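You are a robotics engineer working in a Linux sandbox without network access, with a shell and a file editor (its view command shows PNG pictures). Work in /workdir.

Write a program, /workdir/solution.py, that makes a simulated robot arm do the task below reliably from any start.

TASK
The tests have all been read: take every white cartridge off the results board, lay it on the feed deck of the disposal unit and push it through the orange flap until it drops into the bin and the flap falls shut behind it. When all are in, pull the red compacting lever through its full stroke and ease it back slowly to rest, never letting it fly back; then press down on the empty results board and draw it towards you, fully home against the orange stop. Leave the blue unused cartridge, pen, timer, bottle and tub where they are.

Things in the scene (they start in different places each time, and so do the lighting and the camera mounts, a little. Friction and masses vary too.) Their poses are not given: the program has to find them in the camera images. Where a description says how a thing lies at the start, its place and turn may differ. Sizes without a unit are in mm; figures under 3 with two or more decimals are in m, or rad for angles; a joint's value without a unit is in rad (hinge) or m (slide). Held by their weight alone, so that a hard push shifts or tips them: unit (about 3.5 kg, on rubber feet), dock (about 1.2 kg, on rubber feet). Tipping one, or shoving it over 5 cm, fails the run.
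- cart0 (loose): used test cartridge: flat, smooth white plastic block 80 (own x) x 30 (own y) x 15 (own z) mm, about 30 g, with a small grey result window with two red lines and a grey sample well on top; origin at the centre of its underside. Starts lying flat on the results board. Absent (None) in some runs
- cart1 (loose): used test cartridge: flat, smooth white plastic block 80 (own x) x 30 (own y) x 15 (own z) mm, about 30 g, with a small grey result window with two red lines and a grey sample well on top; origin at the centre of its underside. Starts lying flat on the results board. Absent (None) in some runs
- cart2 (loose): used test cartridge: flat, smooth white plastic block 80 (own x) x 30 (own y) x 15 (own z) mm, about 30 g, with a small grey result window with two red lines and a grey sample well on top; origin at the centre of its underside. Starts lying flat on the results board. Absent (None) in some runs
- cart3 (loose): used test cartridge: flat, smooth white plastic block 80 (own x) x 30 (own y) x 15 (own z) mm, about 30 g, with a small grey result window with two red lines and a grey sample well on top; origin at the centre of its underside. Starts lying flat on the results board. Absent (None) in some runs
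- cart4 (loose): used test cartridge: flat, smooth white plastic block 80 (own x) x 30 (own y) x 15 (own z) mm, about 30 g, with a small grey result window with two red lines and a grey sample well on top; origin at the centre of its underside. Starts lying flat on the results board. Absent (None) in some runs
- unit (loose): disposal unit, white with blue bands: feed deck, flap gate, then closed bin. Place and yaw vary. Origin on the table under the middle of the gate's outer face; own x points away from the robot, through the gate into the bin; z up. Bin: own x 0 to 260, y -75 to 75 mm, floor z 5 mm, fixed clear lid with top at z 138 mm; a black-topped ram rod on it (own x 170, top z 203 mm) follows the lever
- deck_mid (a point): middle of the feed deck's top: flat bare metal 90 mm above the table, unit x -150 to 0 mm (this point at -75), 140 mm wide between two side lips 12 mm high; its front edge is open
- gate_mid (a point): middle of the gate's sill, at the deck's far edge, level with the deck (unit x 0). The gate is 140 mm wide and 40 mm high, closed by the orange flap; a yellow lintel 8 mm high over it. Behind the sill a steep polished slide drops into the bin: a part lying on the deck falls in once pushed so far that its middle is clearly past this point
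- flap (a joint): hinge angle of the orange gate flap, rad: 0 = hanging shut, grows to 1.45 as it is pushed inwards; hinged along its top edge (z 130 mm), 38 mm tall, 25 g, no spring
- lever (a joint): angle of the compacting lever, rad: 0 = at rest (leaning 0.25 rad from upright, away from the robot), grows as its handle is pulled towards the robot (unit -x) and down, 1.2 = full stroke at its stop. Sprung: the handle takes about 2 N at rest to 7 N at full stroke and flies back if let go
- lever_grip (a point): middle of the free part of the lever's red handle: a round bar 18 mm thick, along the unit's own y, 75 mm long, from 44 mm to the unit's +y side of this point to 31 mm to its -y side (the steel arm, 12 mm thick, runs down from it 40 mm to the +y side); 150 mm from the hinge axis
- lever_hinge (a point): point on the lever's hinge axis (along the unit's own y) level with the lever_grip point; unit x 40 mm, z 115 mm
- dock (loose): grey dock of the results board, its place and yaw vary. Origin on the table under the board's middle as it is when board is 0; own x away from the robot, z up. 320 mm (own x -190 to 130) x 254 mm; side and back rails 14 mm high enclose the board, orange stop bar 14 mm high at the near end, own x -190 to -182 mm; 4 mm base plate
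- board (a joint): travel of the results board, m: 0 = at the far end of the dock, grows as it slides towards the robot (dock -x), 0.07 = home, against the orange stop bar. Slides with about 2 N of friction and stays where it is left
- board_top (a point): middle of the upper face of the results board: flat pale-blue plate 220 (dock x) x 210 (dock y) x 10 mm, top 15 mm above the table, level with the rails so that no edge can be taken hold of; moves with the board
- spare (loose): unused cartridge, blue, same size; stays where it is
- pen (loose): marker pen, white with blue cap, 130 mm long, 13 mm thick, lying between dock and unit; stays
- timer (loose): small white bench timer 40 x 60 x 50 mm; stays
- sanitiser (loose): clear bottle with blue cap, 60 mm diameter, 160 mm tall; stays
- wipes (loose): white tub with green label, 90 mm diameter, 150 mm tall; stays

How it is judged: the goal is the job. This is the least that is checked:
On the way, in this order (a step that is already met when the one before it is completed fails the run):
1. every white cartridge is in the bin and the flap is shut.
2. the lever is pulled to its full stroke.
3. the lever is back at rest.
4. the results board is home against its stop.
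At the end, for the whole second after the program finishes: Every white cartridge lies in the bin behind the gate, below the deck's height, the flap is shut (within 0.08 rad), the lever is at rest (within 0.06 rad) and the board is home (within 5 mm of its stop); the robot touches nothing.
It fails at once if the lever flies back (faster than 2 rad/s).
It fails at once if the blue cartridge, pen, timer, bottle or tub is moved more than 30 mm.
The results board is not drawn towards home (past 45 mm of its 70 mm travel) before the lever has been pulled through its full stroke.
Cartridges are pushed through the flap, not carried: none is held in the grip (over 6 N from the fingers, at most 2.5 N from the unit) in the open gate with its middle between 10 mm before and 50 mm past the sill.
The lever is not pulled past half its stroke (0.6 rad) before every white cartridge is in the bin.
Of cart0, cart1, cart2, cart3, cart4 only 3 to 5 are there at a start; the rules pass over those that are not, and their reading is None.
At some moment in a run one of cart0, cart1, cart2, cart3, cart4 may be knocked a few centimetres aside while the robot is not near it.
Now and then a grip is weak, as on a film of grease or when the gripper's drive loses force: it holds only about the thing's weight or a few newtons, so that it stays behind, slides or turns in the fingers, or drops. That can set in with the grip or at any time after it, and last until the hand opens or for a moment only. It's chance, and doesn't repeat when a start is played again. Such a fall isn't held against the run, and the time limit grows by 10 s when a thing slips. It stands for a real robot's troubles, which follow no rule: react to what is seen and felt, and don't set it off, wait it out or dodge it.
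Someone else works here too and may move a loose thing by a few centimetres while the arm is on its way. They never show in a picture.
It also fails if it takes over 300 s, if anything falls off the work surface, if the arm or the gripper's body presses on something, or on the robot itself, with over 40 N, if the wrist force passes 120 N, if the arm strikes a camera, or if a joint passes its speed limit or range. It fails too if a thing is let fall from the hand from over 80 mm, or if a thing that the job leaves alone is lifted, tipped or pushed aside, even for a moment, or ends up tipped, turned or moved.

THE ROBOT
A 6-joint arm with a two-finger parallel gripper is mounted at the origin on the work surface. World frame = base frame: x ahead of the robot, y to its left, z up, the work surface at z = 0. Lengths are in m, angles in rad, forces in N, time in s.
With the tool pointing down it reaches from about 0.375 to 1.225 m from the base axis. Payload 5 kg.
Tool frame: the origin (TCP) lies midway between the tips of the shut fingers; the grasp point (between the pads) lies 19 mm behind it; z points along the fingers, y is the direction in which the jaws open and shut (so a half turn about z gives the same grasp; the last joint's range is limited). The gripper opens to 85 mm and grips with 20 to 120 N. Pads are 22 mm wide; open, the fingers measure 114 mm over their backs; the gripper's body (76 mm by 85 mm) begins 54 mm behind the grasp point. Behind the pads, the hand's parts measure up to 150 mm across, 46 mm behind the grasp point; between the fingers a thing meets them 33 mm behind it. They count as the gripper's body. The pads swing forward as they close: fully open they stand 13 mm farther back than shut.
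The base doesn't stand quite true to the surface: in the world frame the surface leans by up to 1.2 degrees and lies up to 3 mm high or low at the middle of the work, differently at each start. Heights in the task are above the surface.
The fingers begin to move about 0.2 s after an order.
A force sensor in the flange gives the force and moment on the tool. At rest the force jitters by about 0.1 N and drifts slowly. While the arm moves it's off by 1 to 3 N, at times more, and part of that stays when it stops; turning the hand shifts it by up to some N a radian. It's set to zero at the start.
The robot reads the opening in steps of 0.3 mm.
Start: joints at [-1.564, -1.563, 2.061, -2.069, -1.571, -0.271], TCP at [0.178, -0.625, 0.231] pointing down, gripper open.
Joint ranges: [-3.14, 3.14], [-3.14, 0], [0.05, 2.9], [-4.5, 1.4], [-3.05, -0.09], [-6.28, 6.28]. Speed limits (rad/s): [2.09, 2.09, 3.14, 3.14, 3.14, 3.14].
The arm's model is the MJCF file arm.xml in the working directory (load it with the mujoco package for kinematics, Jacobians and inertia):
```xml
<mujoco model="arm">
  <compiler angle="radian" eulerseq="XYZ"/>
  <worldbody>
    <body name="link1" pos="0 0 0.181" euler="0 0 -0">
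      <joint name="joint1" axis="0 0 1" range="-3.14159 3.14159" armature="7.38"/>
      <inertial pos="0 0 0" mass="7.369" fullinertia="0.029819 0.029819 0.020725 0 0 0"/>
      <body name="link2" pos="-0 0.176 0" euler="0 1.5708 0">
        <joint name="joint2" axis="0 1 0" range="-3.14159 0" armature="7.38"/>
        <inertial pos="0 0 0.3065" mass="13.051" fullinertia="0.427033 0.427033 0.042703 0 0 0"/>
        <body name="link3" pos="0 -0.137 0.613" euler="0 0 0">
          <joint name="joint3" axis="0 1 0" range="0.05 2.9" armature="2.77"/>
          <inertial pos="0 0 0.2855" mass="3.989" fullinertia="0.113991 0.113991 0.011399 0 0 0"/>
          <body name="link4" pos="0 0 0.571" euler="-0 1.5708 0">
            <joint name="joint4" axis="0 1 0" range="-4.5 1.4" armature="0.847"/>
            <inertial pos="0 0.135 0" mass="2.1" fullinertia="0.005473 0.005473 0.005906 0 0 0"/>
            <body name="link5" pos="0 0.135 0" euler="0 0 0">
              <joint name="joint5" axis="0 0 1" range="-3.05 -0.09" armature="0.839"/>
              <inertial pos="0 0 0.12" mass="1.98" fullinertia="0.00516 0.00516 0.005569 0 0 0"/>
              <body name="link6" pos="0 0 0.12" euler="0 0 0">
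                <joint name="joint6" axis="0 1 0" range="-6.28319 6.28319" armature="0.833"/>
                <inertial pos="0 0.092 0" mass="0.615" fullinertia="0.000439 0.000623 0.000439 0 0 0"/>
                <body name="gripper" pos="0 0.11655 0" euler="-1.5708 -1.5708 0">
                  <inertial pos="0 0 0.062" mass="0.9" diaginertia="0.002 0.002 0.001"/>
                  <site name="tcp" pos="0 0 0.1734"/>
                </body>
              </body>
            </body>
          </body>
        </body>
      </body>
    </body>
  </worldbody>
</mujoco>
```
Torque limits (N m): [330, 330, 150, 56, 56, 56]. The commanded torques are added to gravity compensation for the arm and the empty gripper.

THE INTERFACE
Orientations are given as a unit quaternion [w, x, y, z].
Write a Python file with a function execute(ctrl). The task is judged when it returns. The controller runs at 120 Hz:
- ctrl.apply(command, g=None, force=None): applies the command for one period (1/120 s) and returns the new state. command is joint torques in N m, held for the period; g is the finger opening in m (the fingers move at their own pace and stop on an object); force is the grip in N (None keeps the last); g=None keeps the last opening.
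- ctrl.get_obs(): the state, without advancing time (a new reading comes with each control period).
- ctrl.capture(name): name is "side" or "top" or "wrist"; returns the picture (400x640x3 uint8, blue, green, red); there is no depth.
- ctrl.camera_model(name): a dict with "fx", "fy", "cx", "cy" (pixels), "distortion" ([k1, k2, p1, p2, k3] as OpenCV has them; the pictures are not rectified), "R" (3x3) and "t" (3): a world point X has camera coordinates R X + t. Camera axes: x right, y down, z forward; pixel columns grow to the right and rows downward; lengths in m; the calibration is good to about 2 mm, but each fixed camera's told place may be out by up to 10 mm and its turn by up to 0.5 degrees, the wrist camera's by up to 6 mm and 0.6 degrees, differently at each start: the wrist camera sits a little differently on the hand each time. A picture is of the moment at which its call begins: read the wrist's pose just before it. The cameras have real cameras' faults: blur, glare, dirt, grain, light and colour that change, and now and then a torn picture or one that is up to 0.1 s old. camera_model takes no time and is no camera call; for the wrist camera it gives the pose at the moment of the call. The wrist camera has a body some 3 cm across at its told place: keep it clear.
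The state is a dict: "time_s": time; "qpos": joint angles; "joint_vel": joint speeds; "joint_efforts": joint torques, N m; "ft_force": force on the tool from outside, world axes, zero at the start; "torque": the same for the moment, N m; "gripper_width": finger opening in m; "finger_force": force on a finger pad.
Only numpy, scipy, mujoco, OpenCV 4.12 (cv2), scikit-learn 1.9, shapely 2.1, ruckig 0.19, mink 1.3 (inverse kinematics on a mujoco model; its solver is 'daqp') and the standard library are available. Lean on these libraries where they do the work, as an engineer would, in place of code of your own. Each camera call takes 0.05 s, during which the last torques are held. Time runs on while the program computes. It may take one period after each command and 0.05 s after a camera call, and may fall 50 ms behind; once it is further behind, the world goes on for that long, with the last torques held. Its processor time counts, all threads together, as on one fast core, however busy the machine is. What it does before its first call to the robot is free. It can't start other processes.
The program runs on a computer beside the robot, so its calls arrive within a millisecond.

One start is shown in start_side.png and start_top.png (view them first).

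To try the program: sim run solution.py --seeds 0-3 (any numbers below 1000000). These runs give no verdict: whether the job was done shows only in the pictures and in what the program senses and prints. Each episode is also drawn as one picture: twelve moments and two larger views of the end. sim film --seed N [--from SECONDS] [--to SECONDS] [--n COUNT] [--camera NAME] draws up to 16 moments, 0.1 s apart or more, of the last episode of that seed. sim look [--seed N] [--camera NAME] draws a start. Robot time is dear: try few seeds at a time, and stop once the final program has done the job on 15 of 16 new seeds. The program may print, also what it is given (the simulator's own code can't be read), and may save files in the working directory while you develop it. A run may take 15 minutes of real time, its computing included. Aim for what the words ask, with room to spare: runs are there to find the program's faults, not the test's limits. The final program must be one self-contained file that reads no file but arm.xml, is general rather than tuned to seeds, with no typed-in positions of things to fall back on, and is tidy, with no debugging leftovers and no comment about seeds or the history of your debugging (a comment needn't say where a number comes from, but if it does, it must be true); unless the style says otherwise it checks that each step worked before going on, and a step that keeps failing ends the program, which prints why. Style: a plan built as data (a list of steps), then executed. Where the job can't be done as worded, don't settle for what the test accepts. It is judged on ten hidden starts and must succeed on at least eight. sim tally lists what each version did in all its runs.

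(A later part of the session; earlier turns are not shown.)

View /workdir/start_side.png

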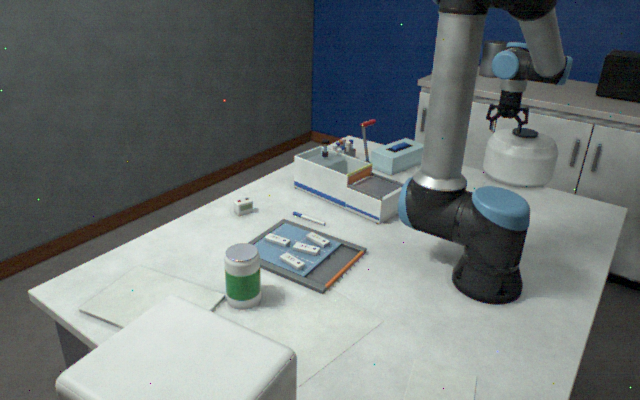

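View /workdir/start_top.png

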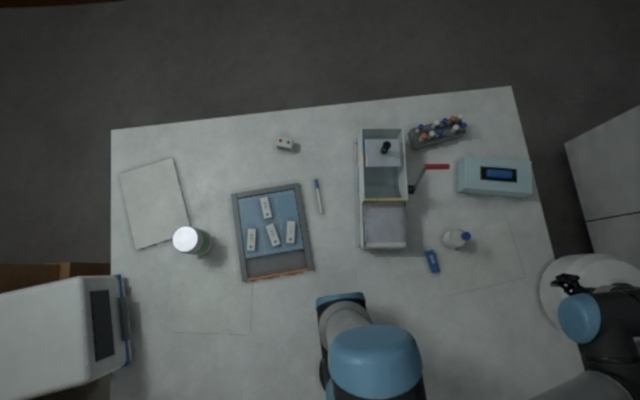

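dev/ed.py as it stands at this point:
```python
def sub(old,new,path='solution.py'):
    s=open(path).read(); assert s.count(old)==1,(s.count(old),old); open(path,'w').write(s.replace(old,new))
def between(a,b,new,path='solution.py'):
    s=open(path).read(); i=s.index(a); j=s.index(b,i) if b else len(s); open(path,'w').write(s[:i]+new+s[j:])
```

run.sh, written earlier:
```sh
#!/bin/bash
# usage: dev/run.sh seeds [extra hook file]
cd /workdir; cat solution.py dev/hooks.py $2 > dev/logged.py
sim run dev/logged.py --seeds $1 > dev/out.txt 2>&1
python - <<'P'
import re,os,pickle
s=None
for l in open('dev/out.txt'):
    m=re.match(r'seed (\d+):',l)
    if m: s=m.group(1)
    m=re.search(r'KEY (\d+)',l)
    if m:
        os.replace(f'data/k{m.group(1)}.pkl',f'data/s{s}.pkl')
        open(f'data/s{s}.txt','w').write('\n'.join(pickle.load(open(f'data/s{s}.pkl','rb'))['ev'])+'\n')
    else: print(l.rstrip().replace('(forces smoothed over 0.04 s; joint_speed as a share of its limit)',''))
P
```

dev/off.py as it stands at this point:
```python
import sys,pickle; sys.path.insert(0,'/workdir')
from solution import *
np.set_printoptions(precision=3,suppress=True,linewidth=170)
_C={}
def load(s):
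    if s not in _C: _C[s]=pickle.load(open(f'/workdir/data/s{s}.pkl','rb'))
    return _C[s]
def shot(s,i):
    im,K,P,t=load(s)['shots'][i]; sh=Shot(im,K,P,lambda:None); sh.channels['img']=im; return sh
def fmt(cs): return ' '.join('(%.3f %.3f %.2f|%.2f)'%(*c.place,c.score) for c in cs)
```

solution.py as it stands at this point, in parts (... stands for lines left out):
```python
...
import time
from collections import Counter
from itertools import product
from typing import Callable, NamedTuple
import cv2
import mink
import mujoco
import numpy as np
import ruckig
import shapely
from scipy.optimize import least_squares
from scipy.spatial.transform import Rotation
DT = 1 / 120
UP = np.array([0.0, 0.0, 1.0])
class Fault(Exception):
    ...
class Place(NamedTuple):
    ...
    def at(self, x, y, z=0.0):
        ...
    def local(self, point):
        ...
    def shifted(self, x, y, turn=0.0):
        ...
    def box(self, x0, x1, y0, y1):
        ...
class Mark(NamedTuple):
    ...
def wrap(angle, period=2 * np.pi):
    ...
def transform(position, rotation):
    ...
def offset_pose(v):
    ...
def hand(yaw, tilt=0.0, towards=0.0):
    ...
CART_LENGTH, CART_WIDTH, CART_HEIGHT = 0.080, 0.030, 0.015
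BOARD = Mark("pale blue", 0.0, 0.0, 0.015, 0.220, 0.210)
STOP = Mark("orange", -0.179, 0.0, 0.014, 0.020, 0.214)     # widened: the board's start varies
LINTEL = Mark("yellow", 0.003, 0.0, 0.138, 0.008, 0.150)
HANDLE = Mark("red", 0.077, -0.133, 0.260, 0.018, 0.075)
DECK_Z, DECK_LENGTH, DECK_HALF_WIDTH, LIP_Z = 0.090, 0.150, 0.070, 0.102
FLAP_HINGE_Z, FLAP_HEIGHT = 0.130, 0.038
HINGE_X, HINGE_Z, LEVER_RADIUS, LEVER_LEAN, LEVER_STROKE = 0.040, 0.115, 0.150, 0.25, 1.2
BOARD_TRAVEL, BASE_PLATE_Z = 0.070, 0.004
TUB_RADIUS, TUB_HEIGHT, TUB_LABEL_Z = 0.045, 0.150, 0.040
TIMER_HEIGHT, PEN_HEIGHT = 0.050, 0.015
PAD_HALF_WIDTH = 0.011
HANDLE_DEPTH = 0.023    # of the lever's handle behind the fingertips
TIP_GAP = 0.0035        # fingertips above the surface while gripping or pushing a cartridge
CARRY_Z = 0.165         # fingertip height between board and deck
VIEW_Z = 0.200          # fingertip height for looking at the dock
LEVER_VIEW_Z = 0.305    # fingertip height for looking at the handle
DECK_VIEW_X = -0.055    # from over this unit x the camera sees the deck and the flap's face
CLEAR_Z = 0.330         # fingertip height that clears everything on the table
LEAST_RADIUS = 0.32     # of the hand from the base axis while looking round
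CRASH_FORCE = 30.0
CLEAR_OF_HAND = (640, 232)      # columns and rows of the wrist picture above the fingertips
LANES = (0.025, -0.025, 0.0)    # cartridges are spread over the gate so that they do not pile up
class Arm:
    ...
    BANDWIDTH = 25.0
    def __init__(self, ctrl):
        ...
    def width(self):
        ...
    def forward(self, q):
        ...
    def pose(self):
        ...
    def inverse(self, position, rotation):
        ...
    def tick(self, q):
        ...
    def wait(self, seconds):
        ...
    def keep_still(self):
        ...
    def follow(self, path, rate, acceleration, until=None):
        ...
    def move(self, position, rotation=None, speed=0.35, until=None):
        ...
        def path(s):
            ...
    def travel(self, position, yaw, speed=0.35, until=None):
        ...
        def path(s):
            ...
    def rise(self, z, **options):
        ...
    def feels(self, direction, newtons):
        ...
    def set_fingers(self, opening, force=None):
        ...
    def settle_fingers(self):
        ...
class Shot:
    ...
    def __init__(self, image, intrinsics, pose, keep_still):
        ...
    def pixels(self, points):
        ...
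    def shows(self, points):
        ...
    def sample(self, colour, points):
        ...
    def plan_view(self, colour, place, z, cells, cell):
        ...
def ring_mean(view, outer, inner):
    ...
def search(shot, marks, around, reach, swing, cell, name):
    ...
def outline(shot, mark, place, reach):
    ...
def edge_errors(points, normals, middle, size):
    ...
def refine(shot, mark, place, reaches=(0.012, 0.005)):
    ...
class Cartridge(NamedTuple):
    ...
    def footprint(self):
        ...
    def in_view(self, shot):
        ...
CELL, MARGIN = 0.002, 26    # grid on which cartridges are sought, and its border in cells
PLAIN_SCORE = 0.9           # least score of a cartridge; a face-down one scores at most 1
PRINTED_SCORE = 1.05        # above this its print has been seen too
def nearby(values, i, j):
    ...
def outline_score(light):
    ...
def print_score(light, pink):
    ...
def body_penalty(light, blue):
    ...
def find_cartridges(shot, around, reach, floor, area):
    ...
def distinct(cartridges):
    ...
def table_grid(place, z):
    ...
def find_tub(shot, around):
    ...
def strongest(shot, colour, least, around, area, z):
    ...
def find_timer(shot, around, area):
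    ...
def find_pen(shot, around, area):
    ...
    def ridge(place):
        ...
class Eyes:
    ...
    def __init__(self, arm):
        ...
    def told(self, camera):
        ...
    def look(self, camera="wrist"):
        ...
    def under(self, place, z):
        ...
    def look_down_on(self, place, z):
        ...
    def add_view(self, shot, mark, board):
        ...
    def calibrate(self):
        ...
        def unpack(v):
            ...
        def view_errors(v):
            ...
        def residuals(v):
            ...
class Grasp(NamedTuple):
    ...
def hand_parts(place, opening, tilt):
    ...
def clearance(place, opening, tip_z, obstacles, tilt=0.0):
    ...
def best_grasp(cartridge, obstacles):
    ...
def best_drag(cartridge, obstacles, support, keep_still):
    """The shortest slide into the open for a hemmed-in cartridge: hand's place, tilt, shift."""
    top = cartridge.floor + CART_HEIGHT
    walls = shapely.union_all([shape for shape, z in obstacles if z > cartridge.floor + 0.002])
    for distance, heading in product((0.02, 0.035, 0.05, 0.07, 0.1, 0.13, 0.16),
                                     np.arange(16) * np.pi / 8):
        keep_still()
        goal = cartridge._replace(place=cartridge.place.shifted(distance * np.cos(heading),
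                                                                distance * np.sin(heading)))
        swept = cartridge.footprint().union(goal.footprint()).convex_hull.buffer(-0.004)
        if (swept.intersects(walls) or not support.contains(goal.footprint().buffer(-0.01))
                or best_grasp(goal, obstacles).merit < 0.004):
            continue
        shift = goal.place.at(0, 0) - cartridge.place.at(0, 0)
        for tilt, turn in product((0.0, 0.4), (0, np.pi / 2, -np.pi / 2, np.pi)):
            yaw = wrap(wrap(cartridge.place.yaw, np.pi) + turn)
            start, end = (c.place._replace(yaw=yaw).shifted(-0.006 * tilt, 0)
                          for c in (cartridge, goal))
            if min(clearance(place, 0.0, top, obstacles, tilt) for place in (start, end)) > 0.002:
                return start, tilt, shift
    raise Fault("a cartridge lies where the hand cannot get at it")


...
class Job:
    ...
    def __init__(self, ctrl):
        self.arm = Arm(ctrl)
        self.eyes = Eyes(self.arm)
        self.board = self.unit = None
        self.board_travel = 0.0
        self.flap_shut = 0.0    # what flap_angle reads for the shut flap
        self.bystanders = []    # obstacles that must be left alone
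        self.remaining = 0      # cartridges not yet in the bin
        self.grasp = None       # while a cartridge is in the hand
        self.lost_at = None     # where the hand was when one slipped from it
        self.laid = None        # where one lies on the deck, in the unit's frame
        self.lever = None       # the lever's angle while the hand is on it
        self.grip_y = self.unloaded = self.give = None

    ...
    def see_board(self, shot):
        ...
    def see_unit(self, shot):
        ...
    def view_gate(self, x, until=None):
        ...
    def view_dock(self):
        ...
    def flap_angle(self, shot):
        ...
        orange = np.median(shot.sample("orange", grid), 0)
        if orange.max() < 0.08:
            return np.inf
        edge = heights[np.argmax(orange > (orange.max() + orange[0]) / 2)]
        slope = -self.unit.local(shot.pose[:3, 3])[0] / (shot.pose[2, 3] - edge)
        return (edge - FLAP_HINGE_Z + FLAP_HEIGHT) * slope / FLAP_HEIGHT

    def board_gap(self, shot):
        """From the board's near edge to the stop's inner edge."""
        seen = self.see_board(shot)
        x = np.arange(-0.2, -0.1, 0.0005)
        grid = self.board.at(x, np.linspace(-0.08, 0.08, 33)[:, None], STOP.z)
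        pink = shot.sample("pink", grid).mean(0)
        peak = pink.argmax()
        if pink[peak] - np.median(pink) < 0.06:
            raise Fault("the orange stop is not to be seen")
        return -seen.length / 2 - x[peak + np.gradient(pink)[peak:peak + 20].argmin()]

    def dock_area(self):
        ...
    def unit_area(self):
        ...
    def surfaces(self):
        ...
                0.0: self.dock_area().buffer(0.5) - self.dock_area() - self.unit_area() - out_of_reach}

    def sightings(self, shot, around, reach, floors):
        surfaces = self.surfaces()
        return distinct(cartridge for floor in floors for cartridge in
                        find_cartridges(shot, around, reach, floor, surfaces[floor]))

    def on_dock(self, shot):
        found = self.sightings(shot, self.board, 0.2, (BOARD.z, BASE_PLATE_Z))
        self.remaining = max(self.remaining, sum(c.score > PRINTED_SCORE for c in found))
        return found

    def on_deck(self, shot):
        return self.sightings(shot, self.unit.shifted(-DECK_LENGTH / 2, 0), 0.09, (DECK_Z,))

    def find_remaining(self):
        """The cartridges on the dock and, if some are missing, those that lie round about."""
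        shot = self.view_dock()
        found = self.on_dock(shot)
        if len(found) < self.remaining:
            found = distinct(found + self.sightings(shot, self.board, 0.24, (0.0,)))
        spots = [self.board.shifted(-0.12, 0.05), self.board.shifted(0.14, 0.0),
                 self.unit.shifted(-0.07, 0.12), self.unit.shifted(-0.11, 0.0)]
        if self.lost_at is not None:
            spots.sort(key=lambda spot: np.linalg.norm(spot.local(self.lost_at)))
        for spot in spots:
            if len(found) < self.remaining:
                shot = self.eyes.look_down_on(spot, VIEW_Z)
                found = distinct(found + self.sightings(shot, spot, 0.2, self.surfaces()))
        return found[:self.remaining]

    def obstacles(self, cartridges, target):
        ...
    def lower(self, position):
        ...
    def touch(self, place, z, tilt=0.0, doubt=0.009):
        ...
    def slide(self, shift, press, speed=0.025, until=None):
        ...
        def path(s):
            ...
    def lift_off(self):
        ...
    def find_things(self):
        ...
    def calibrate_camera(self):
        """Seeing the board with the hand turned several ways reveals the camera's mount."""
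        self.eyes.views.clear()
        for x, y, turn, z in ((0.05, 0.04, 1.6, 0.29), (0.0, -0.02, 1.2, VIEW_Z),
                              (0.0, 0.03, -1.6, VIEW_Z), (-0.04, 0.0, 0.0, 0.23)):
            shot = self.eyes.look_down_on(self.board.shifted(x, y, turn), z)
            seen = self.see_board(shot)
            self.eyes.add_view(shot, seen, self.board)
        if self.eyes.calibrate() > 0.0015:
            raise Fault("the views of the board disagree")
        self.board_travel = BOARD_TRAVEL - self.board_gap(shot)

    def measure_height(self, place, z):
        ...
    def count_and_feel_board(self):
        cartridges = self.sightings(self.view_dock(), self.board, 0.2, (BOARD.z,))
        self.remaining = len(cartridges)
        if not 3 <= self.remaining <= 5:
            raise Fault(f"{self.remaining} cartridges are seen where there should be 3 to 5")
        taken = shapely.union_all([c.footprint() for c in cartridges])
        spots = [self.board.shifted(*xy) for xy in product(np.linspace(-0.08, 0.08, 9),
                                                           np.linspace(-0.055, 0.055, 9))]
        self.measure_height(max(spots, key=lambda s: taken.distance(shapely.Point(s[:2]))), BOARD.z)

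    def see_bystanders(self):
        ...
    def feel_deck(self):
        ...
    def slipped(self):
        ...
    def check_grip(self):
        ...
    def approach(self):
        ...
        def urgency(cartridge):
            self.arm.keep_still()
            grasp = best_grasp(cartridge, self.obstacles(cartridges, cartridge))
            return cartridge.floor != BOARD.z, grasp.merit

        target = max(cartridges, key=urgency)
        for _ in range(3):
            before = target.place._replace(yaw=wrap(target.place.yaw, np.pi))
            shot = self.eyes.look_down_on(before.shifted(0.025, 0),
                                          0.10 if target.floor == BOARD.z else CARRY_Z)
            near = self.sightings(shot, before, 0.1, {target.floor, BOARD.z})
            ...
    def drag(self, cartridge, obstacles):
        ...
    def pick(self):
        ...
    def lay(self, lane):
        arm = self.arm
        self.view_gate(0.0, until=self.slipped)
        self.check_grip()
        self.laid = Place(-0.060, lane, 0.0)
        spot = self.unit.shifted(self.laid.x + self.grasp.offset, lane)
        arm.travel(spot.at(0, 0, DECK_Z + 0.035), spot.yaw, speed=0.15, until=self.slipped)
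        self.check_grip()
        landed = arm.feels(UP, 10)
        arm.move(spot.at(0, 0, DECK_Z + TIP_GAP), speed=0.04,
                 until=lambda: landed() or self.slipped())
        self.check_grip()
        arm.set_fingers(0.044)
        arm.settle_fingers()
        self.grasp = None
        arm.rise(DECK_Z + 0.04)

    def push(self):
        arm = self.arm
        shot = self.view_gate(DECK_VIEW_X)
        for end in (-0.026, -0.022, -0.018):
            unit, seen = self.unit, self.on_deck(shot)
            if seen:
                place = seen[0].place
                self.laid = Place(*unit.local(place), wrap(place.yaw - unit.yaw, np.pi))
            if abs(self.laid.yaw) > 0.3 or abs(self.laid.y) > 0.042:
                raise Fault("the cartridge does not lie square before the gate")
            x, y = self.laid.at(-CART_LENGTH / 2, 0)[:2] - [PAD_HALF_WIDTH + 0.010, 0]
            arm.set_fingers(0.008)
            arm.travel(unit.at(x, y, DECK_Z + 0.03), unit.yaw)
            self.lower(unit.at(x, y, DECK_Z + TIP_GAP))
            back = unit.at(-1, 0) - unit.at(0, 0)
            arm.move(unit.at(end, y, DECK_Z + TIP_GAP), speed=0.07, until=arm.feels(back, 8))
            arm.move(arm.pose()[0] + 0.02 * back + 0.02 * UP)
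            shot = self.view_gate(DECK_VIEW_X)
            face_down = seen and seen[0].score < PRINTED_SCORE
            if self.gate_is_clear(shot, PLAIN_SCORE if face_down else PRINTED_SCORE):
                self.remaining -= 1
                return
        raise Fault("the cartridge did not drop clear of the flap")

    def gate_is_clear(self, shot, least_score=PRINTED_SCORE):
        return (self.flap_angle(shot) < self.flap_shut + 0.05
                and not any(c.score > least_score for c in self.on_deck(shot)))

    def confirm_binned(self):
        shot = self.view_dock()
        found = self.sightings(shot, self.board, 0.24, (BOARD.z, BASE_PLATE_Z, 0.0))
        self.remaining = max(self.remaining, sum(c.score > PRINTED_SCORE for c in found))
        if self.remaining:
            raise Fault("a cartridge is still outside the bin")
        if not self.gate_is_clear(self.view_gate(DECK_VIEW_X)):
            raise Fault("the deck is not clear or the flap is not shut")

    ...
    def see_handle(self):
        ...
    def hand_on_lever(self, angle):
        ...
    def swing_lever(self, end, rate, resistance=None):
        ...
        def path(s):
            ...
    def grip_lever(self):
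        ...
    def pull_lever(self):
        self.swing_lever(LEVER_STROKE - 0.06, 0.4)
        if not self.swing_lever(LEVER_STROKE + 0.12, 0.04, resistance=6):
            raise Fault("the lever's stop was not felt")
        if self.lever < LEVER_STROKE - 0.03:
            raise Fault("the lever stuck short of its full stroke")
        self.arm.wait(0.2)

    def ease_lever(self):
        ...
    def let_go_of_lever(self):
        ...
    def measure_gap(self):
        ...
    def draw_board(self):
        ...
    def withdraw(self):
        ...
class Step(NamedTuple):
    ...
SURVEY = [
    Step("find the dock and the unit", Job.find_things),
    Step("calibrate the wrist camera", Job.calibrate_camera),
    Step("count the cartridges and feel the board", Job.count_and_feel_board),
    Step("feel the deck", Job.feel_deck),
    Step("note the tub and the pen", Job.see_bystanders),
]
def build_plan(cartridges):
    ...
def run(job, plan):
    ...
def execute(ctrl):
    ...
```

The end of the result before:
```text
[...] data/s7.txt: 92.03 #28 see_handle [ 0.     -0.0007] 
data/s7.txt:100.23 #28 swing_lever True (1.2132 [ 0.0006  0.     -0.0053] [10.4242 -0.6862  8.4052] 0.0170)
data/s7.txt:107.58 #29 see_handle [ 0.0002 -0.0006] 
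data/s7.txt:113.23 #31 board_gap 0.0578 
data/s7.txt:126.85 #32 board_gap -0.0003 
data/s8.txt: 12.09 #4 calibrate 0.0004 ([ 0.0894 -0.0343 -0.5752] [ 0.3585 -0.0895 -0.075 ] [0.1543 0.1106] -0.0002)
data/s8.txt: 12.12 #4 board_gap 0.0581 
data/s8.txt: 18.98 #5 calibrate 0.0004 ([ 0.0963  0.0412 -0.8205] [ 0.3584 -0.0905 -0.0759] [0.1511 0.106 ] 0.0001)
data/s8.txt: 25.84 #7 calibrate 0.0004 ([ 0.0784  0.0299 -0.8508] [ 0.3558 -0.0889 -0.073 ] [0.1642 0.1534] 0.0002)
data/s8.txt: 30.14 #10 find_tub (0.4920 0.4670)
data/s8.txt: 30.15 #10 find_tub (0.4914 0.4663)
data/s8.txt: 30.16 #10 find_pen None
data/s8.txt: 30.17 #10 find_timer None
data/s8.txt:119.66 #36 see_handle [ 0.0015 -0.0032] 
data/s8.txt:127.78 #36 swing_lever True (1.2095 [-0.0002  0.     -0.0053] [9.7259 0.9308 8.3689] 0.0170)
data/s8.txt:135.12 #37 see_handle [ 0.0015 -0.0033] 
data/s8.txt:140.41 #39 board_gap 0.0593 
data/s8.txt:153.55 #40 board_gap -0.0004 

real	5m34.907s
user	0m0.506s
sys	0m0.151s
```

```bash
cd /workdir; cat > dev/ends.py <<'E'
import sys,glob,cv2,numpy as np,os
I=[]
for s in sys.argv[1:]:
    f=max(glob.glob(f'pics/film_*_{s}.png'),key=os.path.getmtime); im=cv2.imread(f)[790:1020,740:1080]
    im=cv2.resize(im,None,fx=2,fy=2,interpolation=cv2.INTER_CUBIC); cv2.putText(im,s,(5,25),0,.9,(0,255,255),2); I.append(im)
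if len(I)%2: I.append(I[0]*0)
cv2.imwrite('m.png',np.vstack([np.hstack(I[k:k+2]) for k in range(0,len(I),2)]))
E
cat > dev/grips.py <<'E'
import sys,pickle,numpy as np
for s in sys.argv[1:]:
    L=pickle.load(open(f'data/s{s}.pkl','rb'))['log']
    m=(L[:,9]==0)&(L[:,7]>.012)&(L[:,7]<.033); e=np.flatnonzero(np.diff(np.r_[0,m,0])).reshape(-1,2)
    print(s,' | '.join('t%.0f %.1fs ff%.0f-%.0f w%.1f-%.1f'%(L[a,0],L[b-1,0]-L[a,0],L[a+15:b,8].min(),L[a+15:b,8].max(),L[a+15:b,7].min()*1e3,L[a+15:b,7].max()*1e3) for a,b in e if b-a>30))
    print('    q range',L[:,10:16].min(0).round(2),L[:,10:16].max(0).round(2))
E
python dev/ends.py 4 5 6 7 8; python dev/grips.py 1 3 4 5 6 7 8; sim film --seed 8 --from 121 --to 134 --n 8 --camera wrist; cp solution.py dev/v1.py; sim tally
```

View /workdir/m.png

```text
1 t31 5.0s ff40-40 w28.7-28.7 | t49 5.2s ff40-40 w28.7-28.7 | t67 5.2s ff40-40 w28.7-28.7 | t85 4.8s ff40-40 w28.7-28.7
    q range [-1.56 -1.86  1.94 -2.56 -1.58 -1.42] [ 0.15 -1.28  2.62 -1.85 -1.57  1.98]
3 t37 5.1s ff40-40 w28.7-28.7 | t73 5.2s ff9-40 w28.7-29.7 | t92 4.8s ff39-42 w28.7-28.7 | t111 4.9s ff40-41 w28.7-28.7 | t136 10.4s ff24-27 w17.0-17.0
    q range [-1.56 -2.29  1.94 -2.63 -1.57 -1.71] [ 0.63 -1.3   2.65 -1.69 -0.95  1.85]
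4 t35 4.8s ff40-40 w28.7-28.7 | t54 4.4s ff40-40 w28.7-28.7 | t72 4.4s ff40-42 w28.7-28.7 | t95 10.8s ff24-27 w17.0-17.0
    q range [-1.56 -1.87  1.86 -2.65 -1.58 -1.6 ] [ 0.3  -1.21  2.56 -1.7  -1.06  1.84]
5 t35 4.4s ff40-41 w28.7-28.7 | t53 4.2s ff40-41 w28.7-28.7 | t71 4.2s ff40-40 w28.7-28.7 | t89 4.7s ff40-40 w28.7-28.7 | t112 10.6s ff24-27 w17.0-17.0
    q range [-1.56 -1.87  1.9  -2.73 -1.57 -1.46] [ 0.38 -1.17  2.63 -1.73 -1.1   1.95]
6 t35 4.6s ff40-40 w28.7-28.7 | t65 4.4s ff40-43 w28.7-28.7 | t83 4.5s ff40-43 w28.7-28.7 | t106 10.6s ff24-27 w17.0-17.0
    q range [-1.56 -1.91  1.9  -2.6  -1.57 -1.35] [ 0.26 -1.23  2.56 -1.72 -1.04  2.1 ]
7 t35 4.5s ff39-41 w28.7-28.7 | t53 4.5s ff40-40 w28.7-28.7 | t72 4.3s ff40-41 w28.7-28.7 | t95 10.6s ff24-27 w17.0-17.0
    q range [-1.56 -1.89  1.88 -2.66 -1.57 -1.65] [ 0.22 -1.26  2.57 -1.71 -1.04  1.78]
8 t35 4.1s ff40-42 w28.7-28.7 | t53 4.2s ff40-41 w28.7-28.7 | t82 4.1s ff40-41 w28.7-28.7 | t99 4.3s ff40-40 w28.7-28.7 | t122 10.5s ff24-27 w17.0-17.0
    q range [-1.56 -2.    1.92 -2.6  -1.57 -1.64] [ 0.13 -1.35  2.59 -1.66 -1.04  1.81]
picture: /workdir/pics/part_1_8.png
version 1, dev/probe0.py: 2 runs, on seeds 0-1; peak wrist force 0 N, highest fall 0 mm, largest shift of a thing to be left alone 0 mm
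version 2, dev/probe1.py: 3 runs, on seeds 0-2; peak wrist force 2 N, highest fall 0 mm, largest shift of a thing to be left alone 0 mm
version 3, dev/logged.py: 1 runs, on seeds 1; peak wrist force 6 N, highest fall 18 mm, largest shift of a thing to be left alone 0 mm
version 4, dev/logged.py: 2 runs, on seeds 2-3; peak wrist force 6 N, highest fall 19 mm, largest shift of a thing to be left alone 0 mm
version 5, dev/logged.py: 2 runs, on seeds 2-3; peak wrist force 22 N, highest fall 20 mm, largest shift of a thing to be left alone 0 mm
version 6, dev/logged.py: 4 runs, on seeds 4-7; peak wrist force 16 N, highest fall 20 mm, largest shift of a thing to be left alone 0 mm
version 7, dev/logged.py: 4 runs, on seeds 4-5,7-8; peak wrist force 17 N, highest fall 20 mm, largest shift of a thing to be left alone 0 mm
The program as it stands hasn't run.
```

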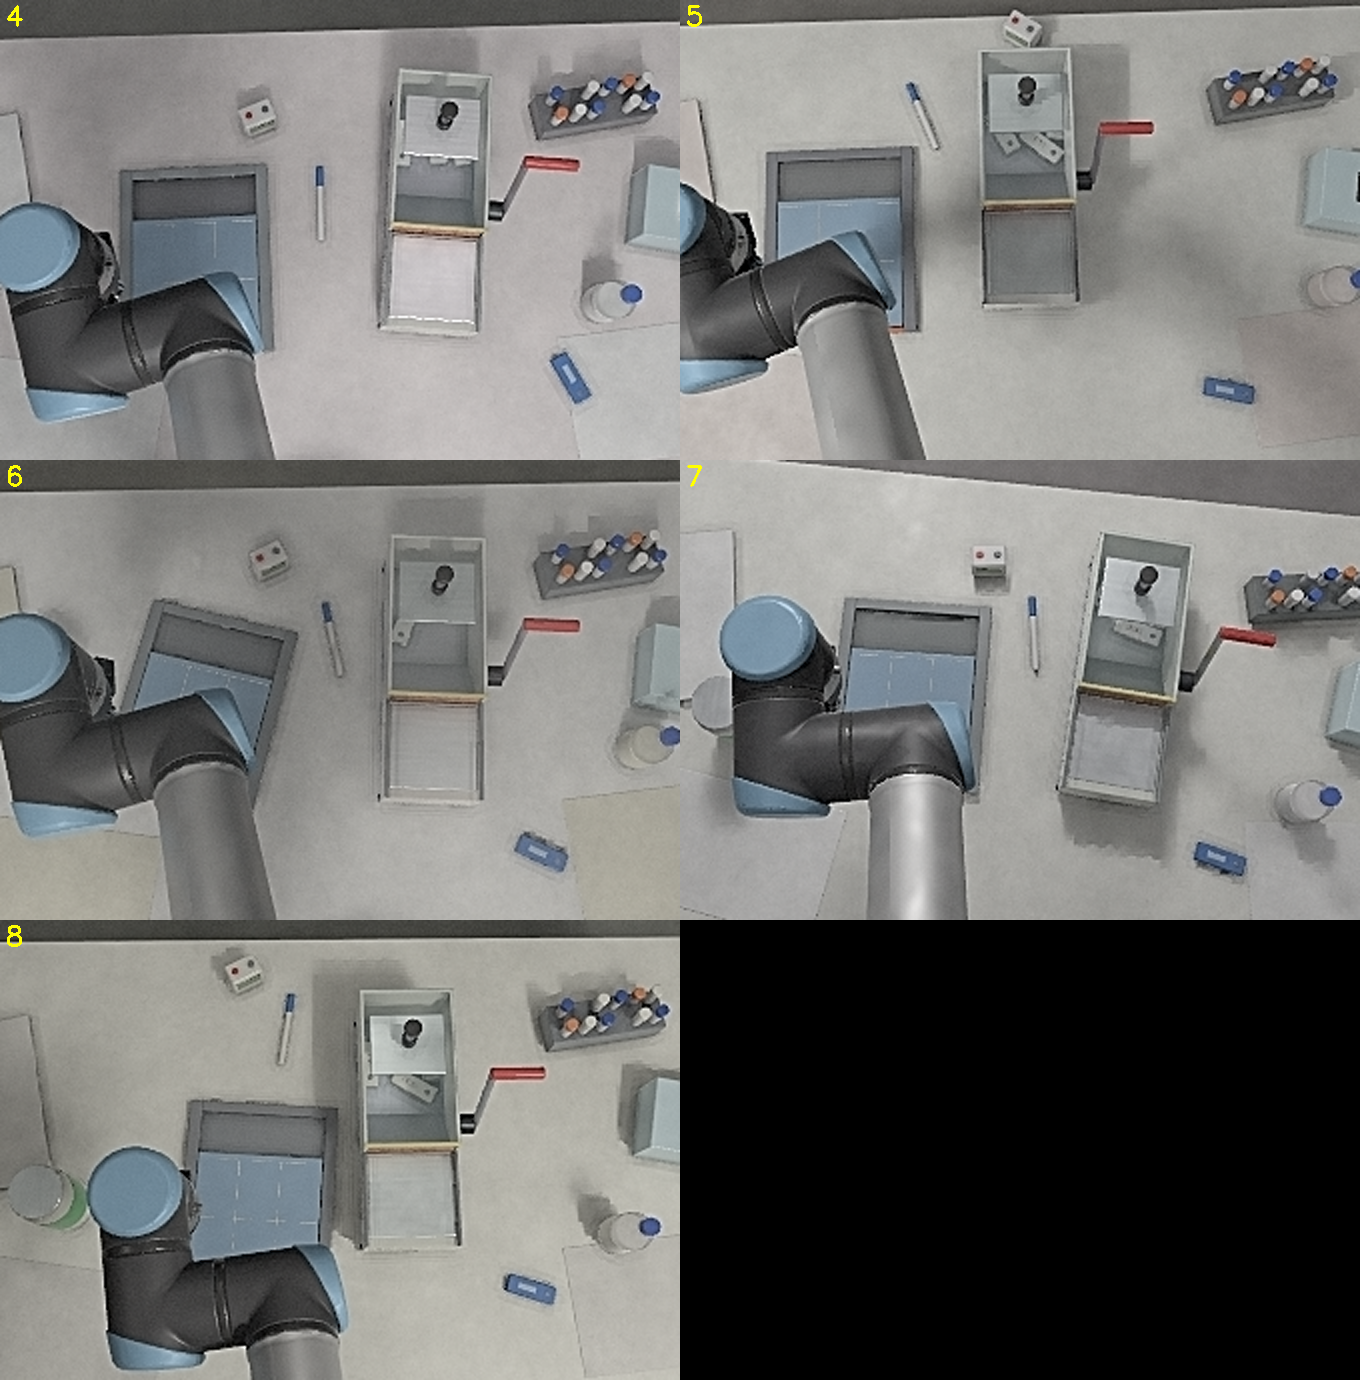

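```bash
cd /workdir; cat > dev/e10.py <<'E'
from ed import *
between('''    def on_dock(self, shot)''','''    def on_deck''','''    def near_dock(self, shot):
        """The cartridges on the board, and those beside it whose print leaves no doubt."""
        found = self.sightings(shot, self.board, 0.24, (BOARD.z, BASE_PLATE_Z, 0.0))
        return [c for c in found if c.floor == BOARD.z or c.score > PRINTED_SCORE]

''')
sub('found = self.on_dock(shot)','found = self.sightings(shot, self.board, 0.17, (BOARD.z,))')
sub('self.sightings(shot, self.board, 0.24, (0.0,)))','self.sightings(shot, self.board, 0.24, (BASE_PLATE_Z, 0.0)))')
sub('return found[:self.remaining]','return [c for rank, c in enumerate(found)\n                if rank < self.remaining or c.score > PRINTED_SCORE]')
sub('''        cartridges = self.sightings(self.view_dock(), self.board, 0.2, (BOARD.z,))
        self.remaining = len(cartridges)
''','''        cartridges = self.near_dock(self.view_dock())
        self.remaining = max(len(cartridges), len(self.near_dock(self.first_view)))
''')
sub('''        self.eyes.views.clear()
''','''        self.eyes.views.clear()
        shots = []
''')
sub('''            shot = self.eyes.look_down_on(self.board.shifted(x, y, turn), z)
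            seen = self.see_board(shot)
            self.eyes.add_view(shot, seen, self.board)
''','''            shots.append(self.eyes.look_down_on(self.board.shifted(x, y, turn), z))
            seen = self.see_board(shots[-1])
            self.eyes.add_view(shots[-1], seen, self.board)
''')
sub('''BOARD_TRAVEL - self.board_gap(shot)
''','''BOARD_TRAVEL - self.board_gap(shots[-1])
        self.turned_view = shots[-2]
''')
sub('self.first_view','self.turned_view')
sub('''        self.board_travel = 0.0
''','''        self.board_travel = 0.0
        self.turned_view = None  # a picture that also shows what lies beyond the dock's ends
''')
sub('''        shot = self.view_dock()
        found = self.sightings(shot, self.board, 0.24, (BOARD.z, BASE_PLATE_Z, 0.0))
        self.remaining = max(self.remaining, sum(c.score > PRINTED_SCORE for c in found))
''','''        self.remaining = max(self.remaining, len(self.near_dock(self.view_dock())))
''')
sub('''            shot = self.eyes.look_down_on(before.shifted(0.025, 0),
                                          0.10 if target.floor == BOARD.z else CARRY_Z)
''','''            in_the_open = all(top < 0.08 or shape.distance(shapely.Point(before[:2])) > 0.13
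                              for shape, top in self.obstacles(cartridges, target))
            height = 0.10 if in_the_open else CARRY_Z
            self.arm.rise(height)
            shot = self.eyes.look_down_on(before.shifted(0.025, 0), height)
''')
sub('(0.02, 0.035, 0.05, 0.07, 0.1, 0.13, 0.16)','(0.02, 0.035, 0.05, 0.07, 0.1, 0.14, 0.19, 0.25)')
between('''        shot = self.view_gate(DECK_VIEW_X)
        for end''','''            if abs(self.laid.yaw)''','''        seen = self.on_deck(self.view_gate(DECK_VIEW_X)) or self.on_deck(self.view_gate(-0.01))
        if not seen:
            raise Fault("the cartridge is not on the deck")
        least_score = PRINTED_SCORE if seen[0].score > PRINTED_SCORE else PLAIN_SCORE
        for end in (-0.026, -0.022, -0.018):
            unit = self.unit
            if seen:
                laid = Place(*unit.local(seen[0].place), wrap(seen[0].place.yaw - unit.yaw, np.pi))
''')
between('''            face_down =''','''                self.remaining -= 1''','''            seen = [c for c in self.on_deck(shot) if c.score > least_score]
            if self.flap_is_shut(shot) and not seen:
''')
between('''    def gate_is_clear''','''    def confirm_binned''','')
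sub('''        if not self.gate_is_clear(self.view_gate(DECK_VIEW_X)):
''','''        shot = self.view_gate(DECK_VIEW_X)
        if not self.flap_is_shut(shot) or any(c.score > PRINTED_SCORE for c in self.on_deck(shot)):
''')
sub('''    def board_gap''','''    def flap_is_shut(self, shot):
        return self.flap_angle(shot) < self.flap_shut + 0.05

    def board_gap''')
sub('''        self.laid = Place(-0.060, lane, 0.0)
        spot = self.unit.shifted(self.laid.x + self.grasp.offset, lane)
''','''        spot = self.unit.shifted(LAY_X + self.grasp.offset, lane)
''')
sub('''        self.laid = None        # where one lies on the deck, in the unit's frame
''','')
s=open('solution.py').read().replace('self.laid','laid'); open('solution.py','w').write(s)
sub('''LANES = ''','''LAY_X = -0.060          # unit x at which a cartridge's middle is laid
LANES = ''')
sub('LEVER_STROKE - 0.03','LEVER_STROKE - 0.02')
E
python dev/e10.py; cat > dev/drop.py <<'E'

# development only: let go of the first cartridges on the way, to exercise the recovery
_J=[None]; _ji=Job.__init__
def _jinit(s,c): _ji(s,c); _J[0]=s
Job.__init__=_jinit
_D=dict(n=0,until=0,last=None); _t2=Arm.tick
def _tick2(s,q):
    j=_J[0]; t=s.obs['time_s']
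    if j and j.grasp and _D['last']!=j.remaining and _D['n']<len(DROPS) and s.width>.025:
        p=s.data.site_xpos[0]; y=j.unit.local(p)[1]; d=DROPS[_D['n']]
        if (d=='lift' and p[2]>0.03) or (d!='lift' and p[2]>.15 and y<d):
            _D.update(n=_D['n']+1,until=t+0.2,last=j.remaining); print('INJECT drop',d)
    keep=s.opening
    if t<_D['until']: s.opening=0.04
    _t2(s,q); s.opening=keep
Arm.tick=_tick2
DROPS=[0.215,0.035,'lift',0.15]
E
time dev/run.sh 9-10 dev/drop.py
```

```text
seed 9: stopped at 300.01 s: out of time (300.01 s, 0.95 s of it while the program computed)
  peaks : {'wrist_N': 7.41, 'joint_speed': 0.5}; upsets: ['unit was moved 22 mm at 23.1 s', 'cart4 knocked at 43.2 s']
  printed:
    Traceback (most recent call last):
      File "/workdir/dev/logged.py", line 1239, in execute
        try: _ex(ctrl)
             ~~~^^^^^^
      File "/workdir/dev/logged.py", line 1186, in execute
        run(job, build_plan(job.remaining))
        ~~~^^^^^^^^^^^^^^^^^^^^^^^^^^^^^^^^
      File "/workdir/dev/logged.py", line 1169, in run
        step.action(job, *step.args)
        ~~~~~~~~~~~^^^^^^^^^^^^^^^^^
      File "/workdir/dev/logged.py", line 1220, in g
        r=f(s,*a,**k)
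      File "/workdir/dev/logged.py", line 942, in pick
        target, obstacles = self.approach()
                            ~~~~~~~~~~~~~^^
      File "/workdir/dev/logged.py", line 903, in approach
        cartridges = self.find_remaining()
      File "/workdir/dev/logged.py", line 778, in find_remaining
        shot = self.eyes.look_down_on(spot, VIEW_Z)
      File "/workdir/dev/logged.py", line 551, in look_down_on
        self.arm.travel(position, place.yaw)
        ~~~~~~~~~~~~~~~^^^^^^^^^^^^^^^^^^^^^
      File "/workdir/dev/logged.py", line 239, in travel
        return self.follow(path, min(speed / length, 1.4 / angle), min(1.0 / length, 3.5 / angle),
               ~~~~~~~~~~~^^^^^^^^^^^^^^^^^^^^^^^^^^^^^^^^^^^^^^^^^^^^^^^^^^^^^^^^^^^^^^^^^^^^^^^^
      File "/workdir/dev/logged.py", line 195, in follow
        self.tick(self.inverse(*path(output.new_position[0])))
        ~~~~~~~~~^^^^^^^^^^^^^^^^^^^^^^^^^^^^^^^^^^^^^^^^^^^^^
      File "/workdir/dev/logged.py", line 1257, in _tick2
        _t2(s,q); s.opening=keep
        ~~~^^^^^
      File "/workdir/dev/logged.py", line 1208, in _tick
        _A[0]=s; _t(s,q); o=s.obs
                 ~~^^^^^
      File "/workdir/dev/logged.py", line 170, in tick
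        self.obs = self.ctrl.apply(self.data.qfrc_inverse.copy(), self.opening, self.grip_force)
                   ~~~~~~~~~~~~~~~^^^^^^^^^^^^^^^^^^^^^^^^^^^^^^^^^^^^^^^^^^^^^^^^^^^^^^^^^^^^^^
    Over: ended

    During handling of the above exception, another exception occurred:

    Traceback (most recent call last):
      File "/workdir/dev/logged.py", line 1242, in execute
        _S['log']=np.array(_S['log']); pickle.dump(_S,open(f'data/k{key}.pkl','wb')); _print('KEY',key)
                                       ~~~~~~~~~~~^^^^^^^^^^^^^^^^^^^^^^^^^^^^^^^^^^
    OSError: [Errno 27] File too large
    4.8 done: find the dock and the unit
    12.6 done: calibrate the wrist camera
    21.9 done: count the cartridges and feel the board
    30.2 done: feel the deck
    33.9 done: note the tub and the pen
    39.9 done: pick cartridge 1
    40.5 INJECT drop 0.215
    41.1 failed: lay cartridge 1 on the deck: the cartridge slipped from the fingers
    59.3 done: pick cartridge 1
    64.1 done: lay cartridge 1 on the deck
    70.6 done: push cartridge 1 through the flap
    92.0 done: pick cartridge 2
    93.4 INJECT drop 0.035
    94.0 failed: lay cartridge 2 on the deck: the cartridge slipped from the fingers
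    116.1 done: pick cartridge 2
    119.3 done: lay cartridge 2 on the deck
    125.8 done: push cartridge 2 through the flap
    146.2 INJECT drop lift
    146.8 failed: pick cartridge 3: the cartridge slipped from the fingers
    167.1 done: pick cartridge 3
    171.6 done: lay cartridge 3 on the deck
    177.9 done: push cartridge 3 through the flap
    198.8 done: pick cartridge 4
    199.5 INJECT drop 0.15
    200.1 failed: lay cartridge 4 on the deck: the cartridge slipped from the fingers
    222.2 done: pick cartridge 4
    225.8 done: lay cartridge 4 on the deck
    232.3 done: push cartridge 4 through the flap
    248.2 failed: pick cartridge 5: no cartridge is to be seen
    263.4 failed: pick cartridge 5: no cartridge is to be seen
    278.6 failed: pick cartridge 5: no cartridge is to be seen
    293.8 failed: pick cartridge 5: no cartridge is to be seen
seed 10: ran (231.01 s, 0.57 s of it while the program computed)
  peaks : {'wrist_N': 15.9, 'joint_speed': 0.54}; upsets: ['cart1 knocked at 20.9 s']
  printed:
    4.7 done: find the dock and the unit
    12.5 done: calibrate the wrist camera
    21.2 done: count the cartridges and feel the board
    28.6 done: feel the deck
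    32.4 done: note the tub and the pen
    38.3 done: pick cartridge 1
    39.0 INJECT drop 0.215
    39.6 failed: lay cartridge 1 on the deck: the cartridge slipped from the fingers
    72.8 done: pick cartridge 1
    76.8 done: lay cartridge 1 on the deck
    83.2 done: push cartridge 1 through the flap
    90.8 done: pick cartridge 2
    92.0 INJECT drop 0.035
    92.7 failed: lay cartridge 2 on the deck: the cartridge slipped from the fingers
    104.3 done: pick cartridge 2
    107.7 done: lay cartridge 2 on the deck
    114.0 done: push cartridge 2 through the flap
    120.9 INJECT drop lift
    121.5 failed: pick cartridge 3: the cartridge slipped from the fingers
    128.8 done: pick cartridge 3
    133.1 done: lay cartridge 3 on the deck
    139.5 done: push cartridge 3 through the flap
    146.9 done: pick cartridge 4
    148.0 INJECT drop 0.15
    148.6 failed: lay cartridge 4 on the deck: the cartridge slipped from the fingers
    175.3 done: pick cartridge 4
    178.8 done: lay cartridge 4 on the deck
    185.3 done: push cartridge 4 through the flap
    190.8 done: confirm that all are in the bin
    197.6 done: grip the lever
    203.1 done: pull the lever to its stop
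    211.8 done: ease the lever back to rest
    229.3 done: draw the board home
    229.3 the job is done
seed 9 drawn, picture: /workdir/pics/film_20_9.png
seed 10 drawn, picture: /workdir/pics/film_20_10.png
2 run

real	18m53.489s
user	0m0.426s
sys	0m0.106s
```

View /workdir/pics/film_20_9.png

```bash
cd /workdir; ls -la data/k* data/s10.pkl; grep -E "sightings|best_drag|PRINT" data/s10.txt | cut -c1-200 | head -75
```

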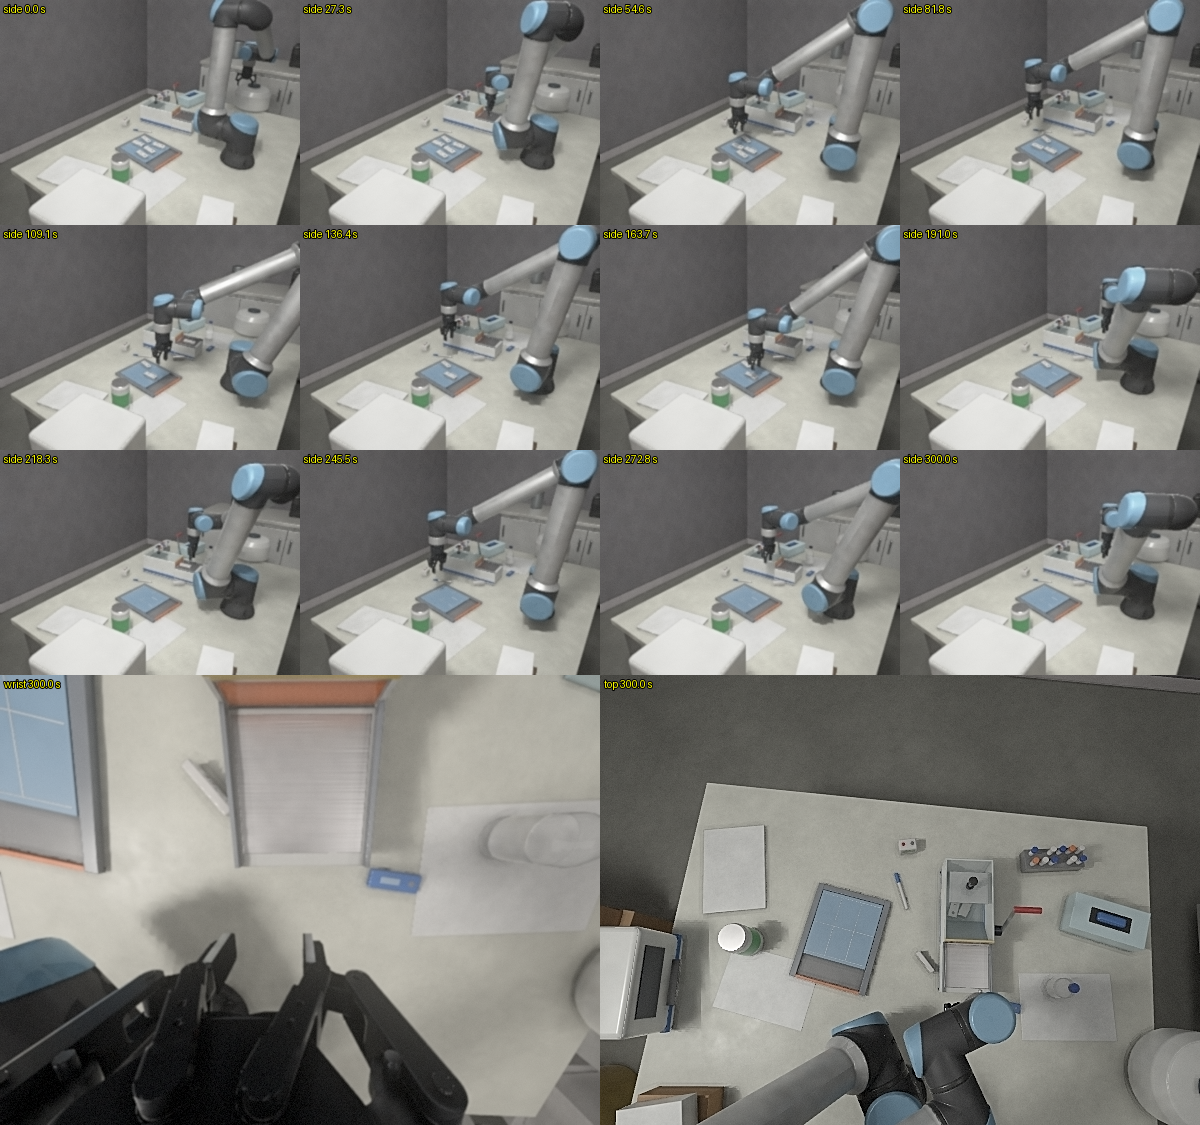

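```text
-rw-r--r-- 1 agent agent 67108864 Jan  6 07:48 data/k69829.pkl
-rw-r--r-- 1 agent agent 48333947 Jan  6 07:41 data/s10.pkl
  4.66 #0 PRINT done: find the dock and the unit
 12.46 #4 PRINT done: calibrate the wrist camera
 14.55 #5 sightings (((0.5287 0.2622 -0.4781) 0.0150 1.6411) ((0.5942 0.1613 -0.4315) 0.0150 1.6380) ((0.5059 0.1992 -0.2879) 0.0150 1.6295) ((0.5730 0.1013 -0.3385) 0.0150 1.6071)) 
 15.78 #5 sightings (((0.5997 0.1633 -0.4402) 0.0150 1.7000) ((0.5784 0.1036 -0.3353) 0.0150 1.7000) ((0.5114 0.2017 -0.2980) 0.0150 1.7000) ((0.5345 0.2648 -0.4860) 0.0150 1.7000)) 
 21.21 #5 PRINT done: count the cartridges and feel the board
 28.64 #7 PRINT done: feel the deck
 32.35 #9 PRINT done: note the tub and the pen
 33.34 #10 sightings (((0.5058 0.1992 -0.2856) 0.0150 1.6979) ((0.6135 0.0955 -0.3157) 0.0150 1.6523) ((0.5285 0.2625 -0.4744) 0.0150 1.6415) ((0.5952 0.1615 -0.5196) 0.0150 1.6262)) 
 34.77 #11 sightings (((0.5287 0.2620 -0.4799) 0.0150 1.6956) ((0.5059 0.1994 -0.2956) 0.0150 1.6767)) 
 38.31 #11 PRINT done: pick cartridge 1
 39.01 #11 PRINT INJECT drop 0.2150
 39.64 #11 PRINT failed: lay cartridge 1 on the deck: the cartridge slipped from the fingers
 42.19 #12 sightings (((0.5288 0.2624 -0.4724) 0.0150 1.6899) ((0.6136 0.0955 -0.3113) 0.0150 1.6742) ((0.5945 0.1613 -0.4335) 0.0150 1.6031)) 
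 42.95 #12 sightings () 
 46.53 #13 sightings () 
 49.26 #14 sightings (((0.4787 -0.0920 0.0775) 0.0000 1.6944)) 
 50.80 #15 sightings (((0.4796 -0.0925 0.0812) 0.0000 1.6038)) 
 51.16 #15 best_drag ((0.4798 -0.0949 1.6520) 0.4000 [0.0215 0.0666 0.    ])
 65.62 #16 sightings (((0.6140 0.0950 -0.3183) 0.0150 1.6759) ((0.5948 0.1609 -0.4341) 0.0150 1.6044) ((0.5290 0.2621 -0.4753) 0.0150 1.5978)) 
 66.47 #16 sightings (((0.5027 -0.0239 0.0641) 0.0000 1.6095)) 
 68.55 #17 sightings (((0.5006 -0.0260 0.0783) 0.0000 1.6296)) 
 72.81 #17 PRINT done: pick cartridge 1
 76.78 #18 PRINT done: lay cartridge 1 on the deck
 78.16 #19 sightings (((0.4645 -0.2117 0.0790) 0.0900 1.6837)) 
 83.24 #20 sightings () 
 83.24 #20 PRINT done: push cartridge 1 through the flap
 85.69 #21 sightings (((0.5294 0.2623 -0.4735) 0.0150 1.7000) ((0.6142 0.0951 -0.3204) 0.0150 1.6671) ((0.5950 0.1611 -0.4324) 0.0150 1.6075)) 
 87.22 #22 sightings (((0.5954 0.1600 -0.4416) 0.0150 1.6999) ((0.6142 0.0950 -0.3003) 0.0150 1.6129)) 
 90.76 #22 PRINT done: pick cartridge 2
 92.03 #22 PRINT INJECT drop 0.0350
 92.66 #23 PRINT failed: lay cartridge 2 on the deck: the cartridge slipped from the fingers
 95.23 #24 sightings (((0.5288 0.2621 -0.4737) 0.0150 1.6964) ((0.6136 0.0953 -0.3164) 0.0150 1.6481)) 
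 96.03 #24 sightings () 
 99.62 #25 sightings (((0.4355 -0.1818 0.0935) 0.0900 1.6999)) 
101.13 #26 sightings (((0.4365 -0.1818 0.0962) 0.0900 1.6690)) 
104.30 #26 PRINT done: pick cartridge 2
107.67 #27 PRINT done: lay cartridge 2 on the deck
109.03 #28 sightings (((0.4627 -0.1873 0.0773) 0.0900 1.6850)) 
114.01 #29 sightings () 
114.01 #29 PRINT done: push cartridge 2 through the flap
116.47 #30 sightings (((0.5288 0.2619 -0.4740) 0.0150 1.7000) ((0.6136 0.0950 -0.3202) 0.0150 1.6657)) 
118.08 #31 sightings (((0.6147 0.0933 -0.3133) 0.0150 1.7000)) 
120.88 #31 PRINT INJECT drop lift
121.47 #31 PRINT failed: pick cartridge 3: the cartridge slipped from the fingers
123.66 #32 sightings (((0.5291 0.2623 -0.4775) 0.0150 1.6866) ((0.6148 0.0803 -0.1331) 0.0150 1.6768)) 
125.30 #33 sightings (((0.6143 0.0783 -0.2378) 0.0150 1.6333)) 
128.84 #33 PRINT done: pick cartridge 3
133.07 #34 PRINT done: lay cartridge 3 on the deck
134.47 #35 sightings (((0.4620 -0.1632 0.0853) 0.0900 1.6983)) 
139.45 #36 sightings () 
139.46 #36 PRINT done: push cartridge 3 through the flap
141.91 #37 sightings (((0.5291 0.2621 -0.4747) 0.0150 1.6709)) 
143.39 #38 sightings (((0.5291 0.2631 -0.4794) 0.0150 1.6250)) 
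146.93 #38 PRINT done: pick cartridge 4
147.98 #38 PRINT INJECT drop 0.1500
148.55 #38 PRINT failed: lay cartridge 4 on the deck: the cartridge slipped from the fingers
151.12 #39 sightings () 
151.94 #39 sightings () 
155.52 #40 sightings (((0.4551 -0.1455 0.0036) 0.0900 1.6998)) 
157.19 #41 sightings (((0.4567 -0.1450 -0.0020) 0.0900 1.6976)) 
157.24 #41 best_drag ((0.4567 -0.1450 -0.0020) 0.0000 [-0.0142 -0.0141  0.    ])
166.17 #42 sightings () 
167.02 #42 sightings () 
170.64 #43 sightings (((0.4416 -0.1601 -0.0032) 0.0900 1.6999)) 
172.18 #44 sightings (((0.4426 -0.1596 0.0064) 0.0900 1.6659)) 
175.34 #44 PRINT done: pick cartridge 4
178.84 #45 PRINT done: lay cartridge 4 on the deck
180.25 #46 sightings (((0.4648 -0.2118 0.0784) 0.0900 1.6855)) 
185.34 #47 sightings () 
185.35 #47 PRINT done: push cartridge 4 through the flap
188.53 #48 sightings () 
190.81 #49 sightings () 
190.81 #49 PRINT done: confirm that all are in the bin
197.60 #51 PRINT done: grip the lever
203.05 #51 PRINT done: pull the lever to its stop
```

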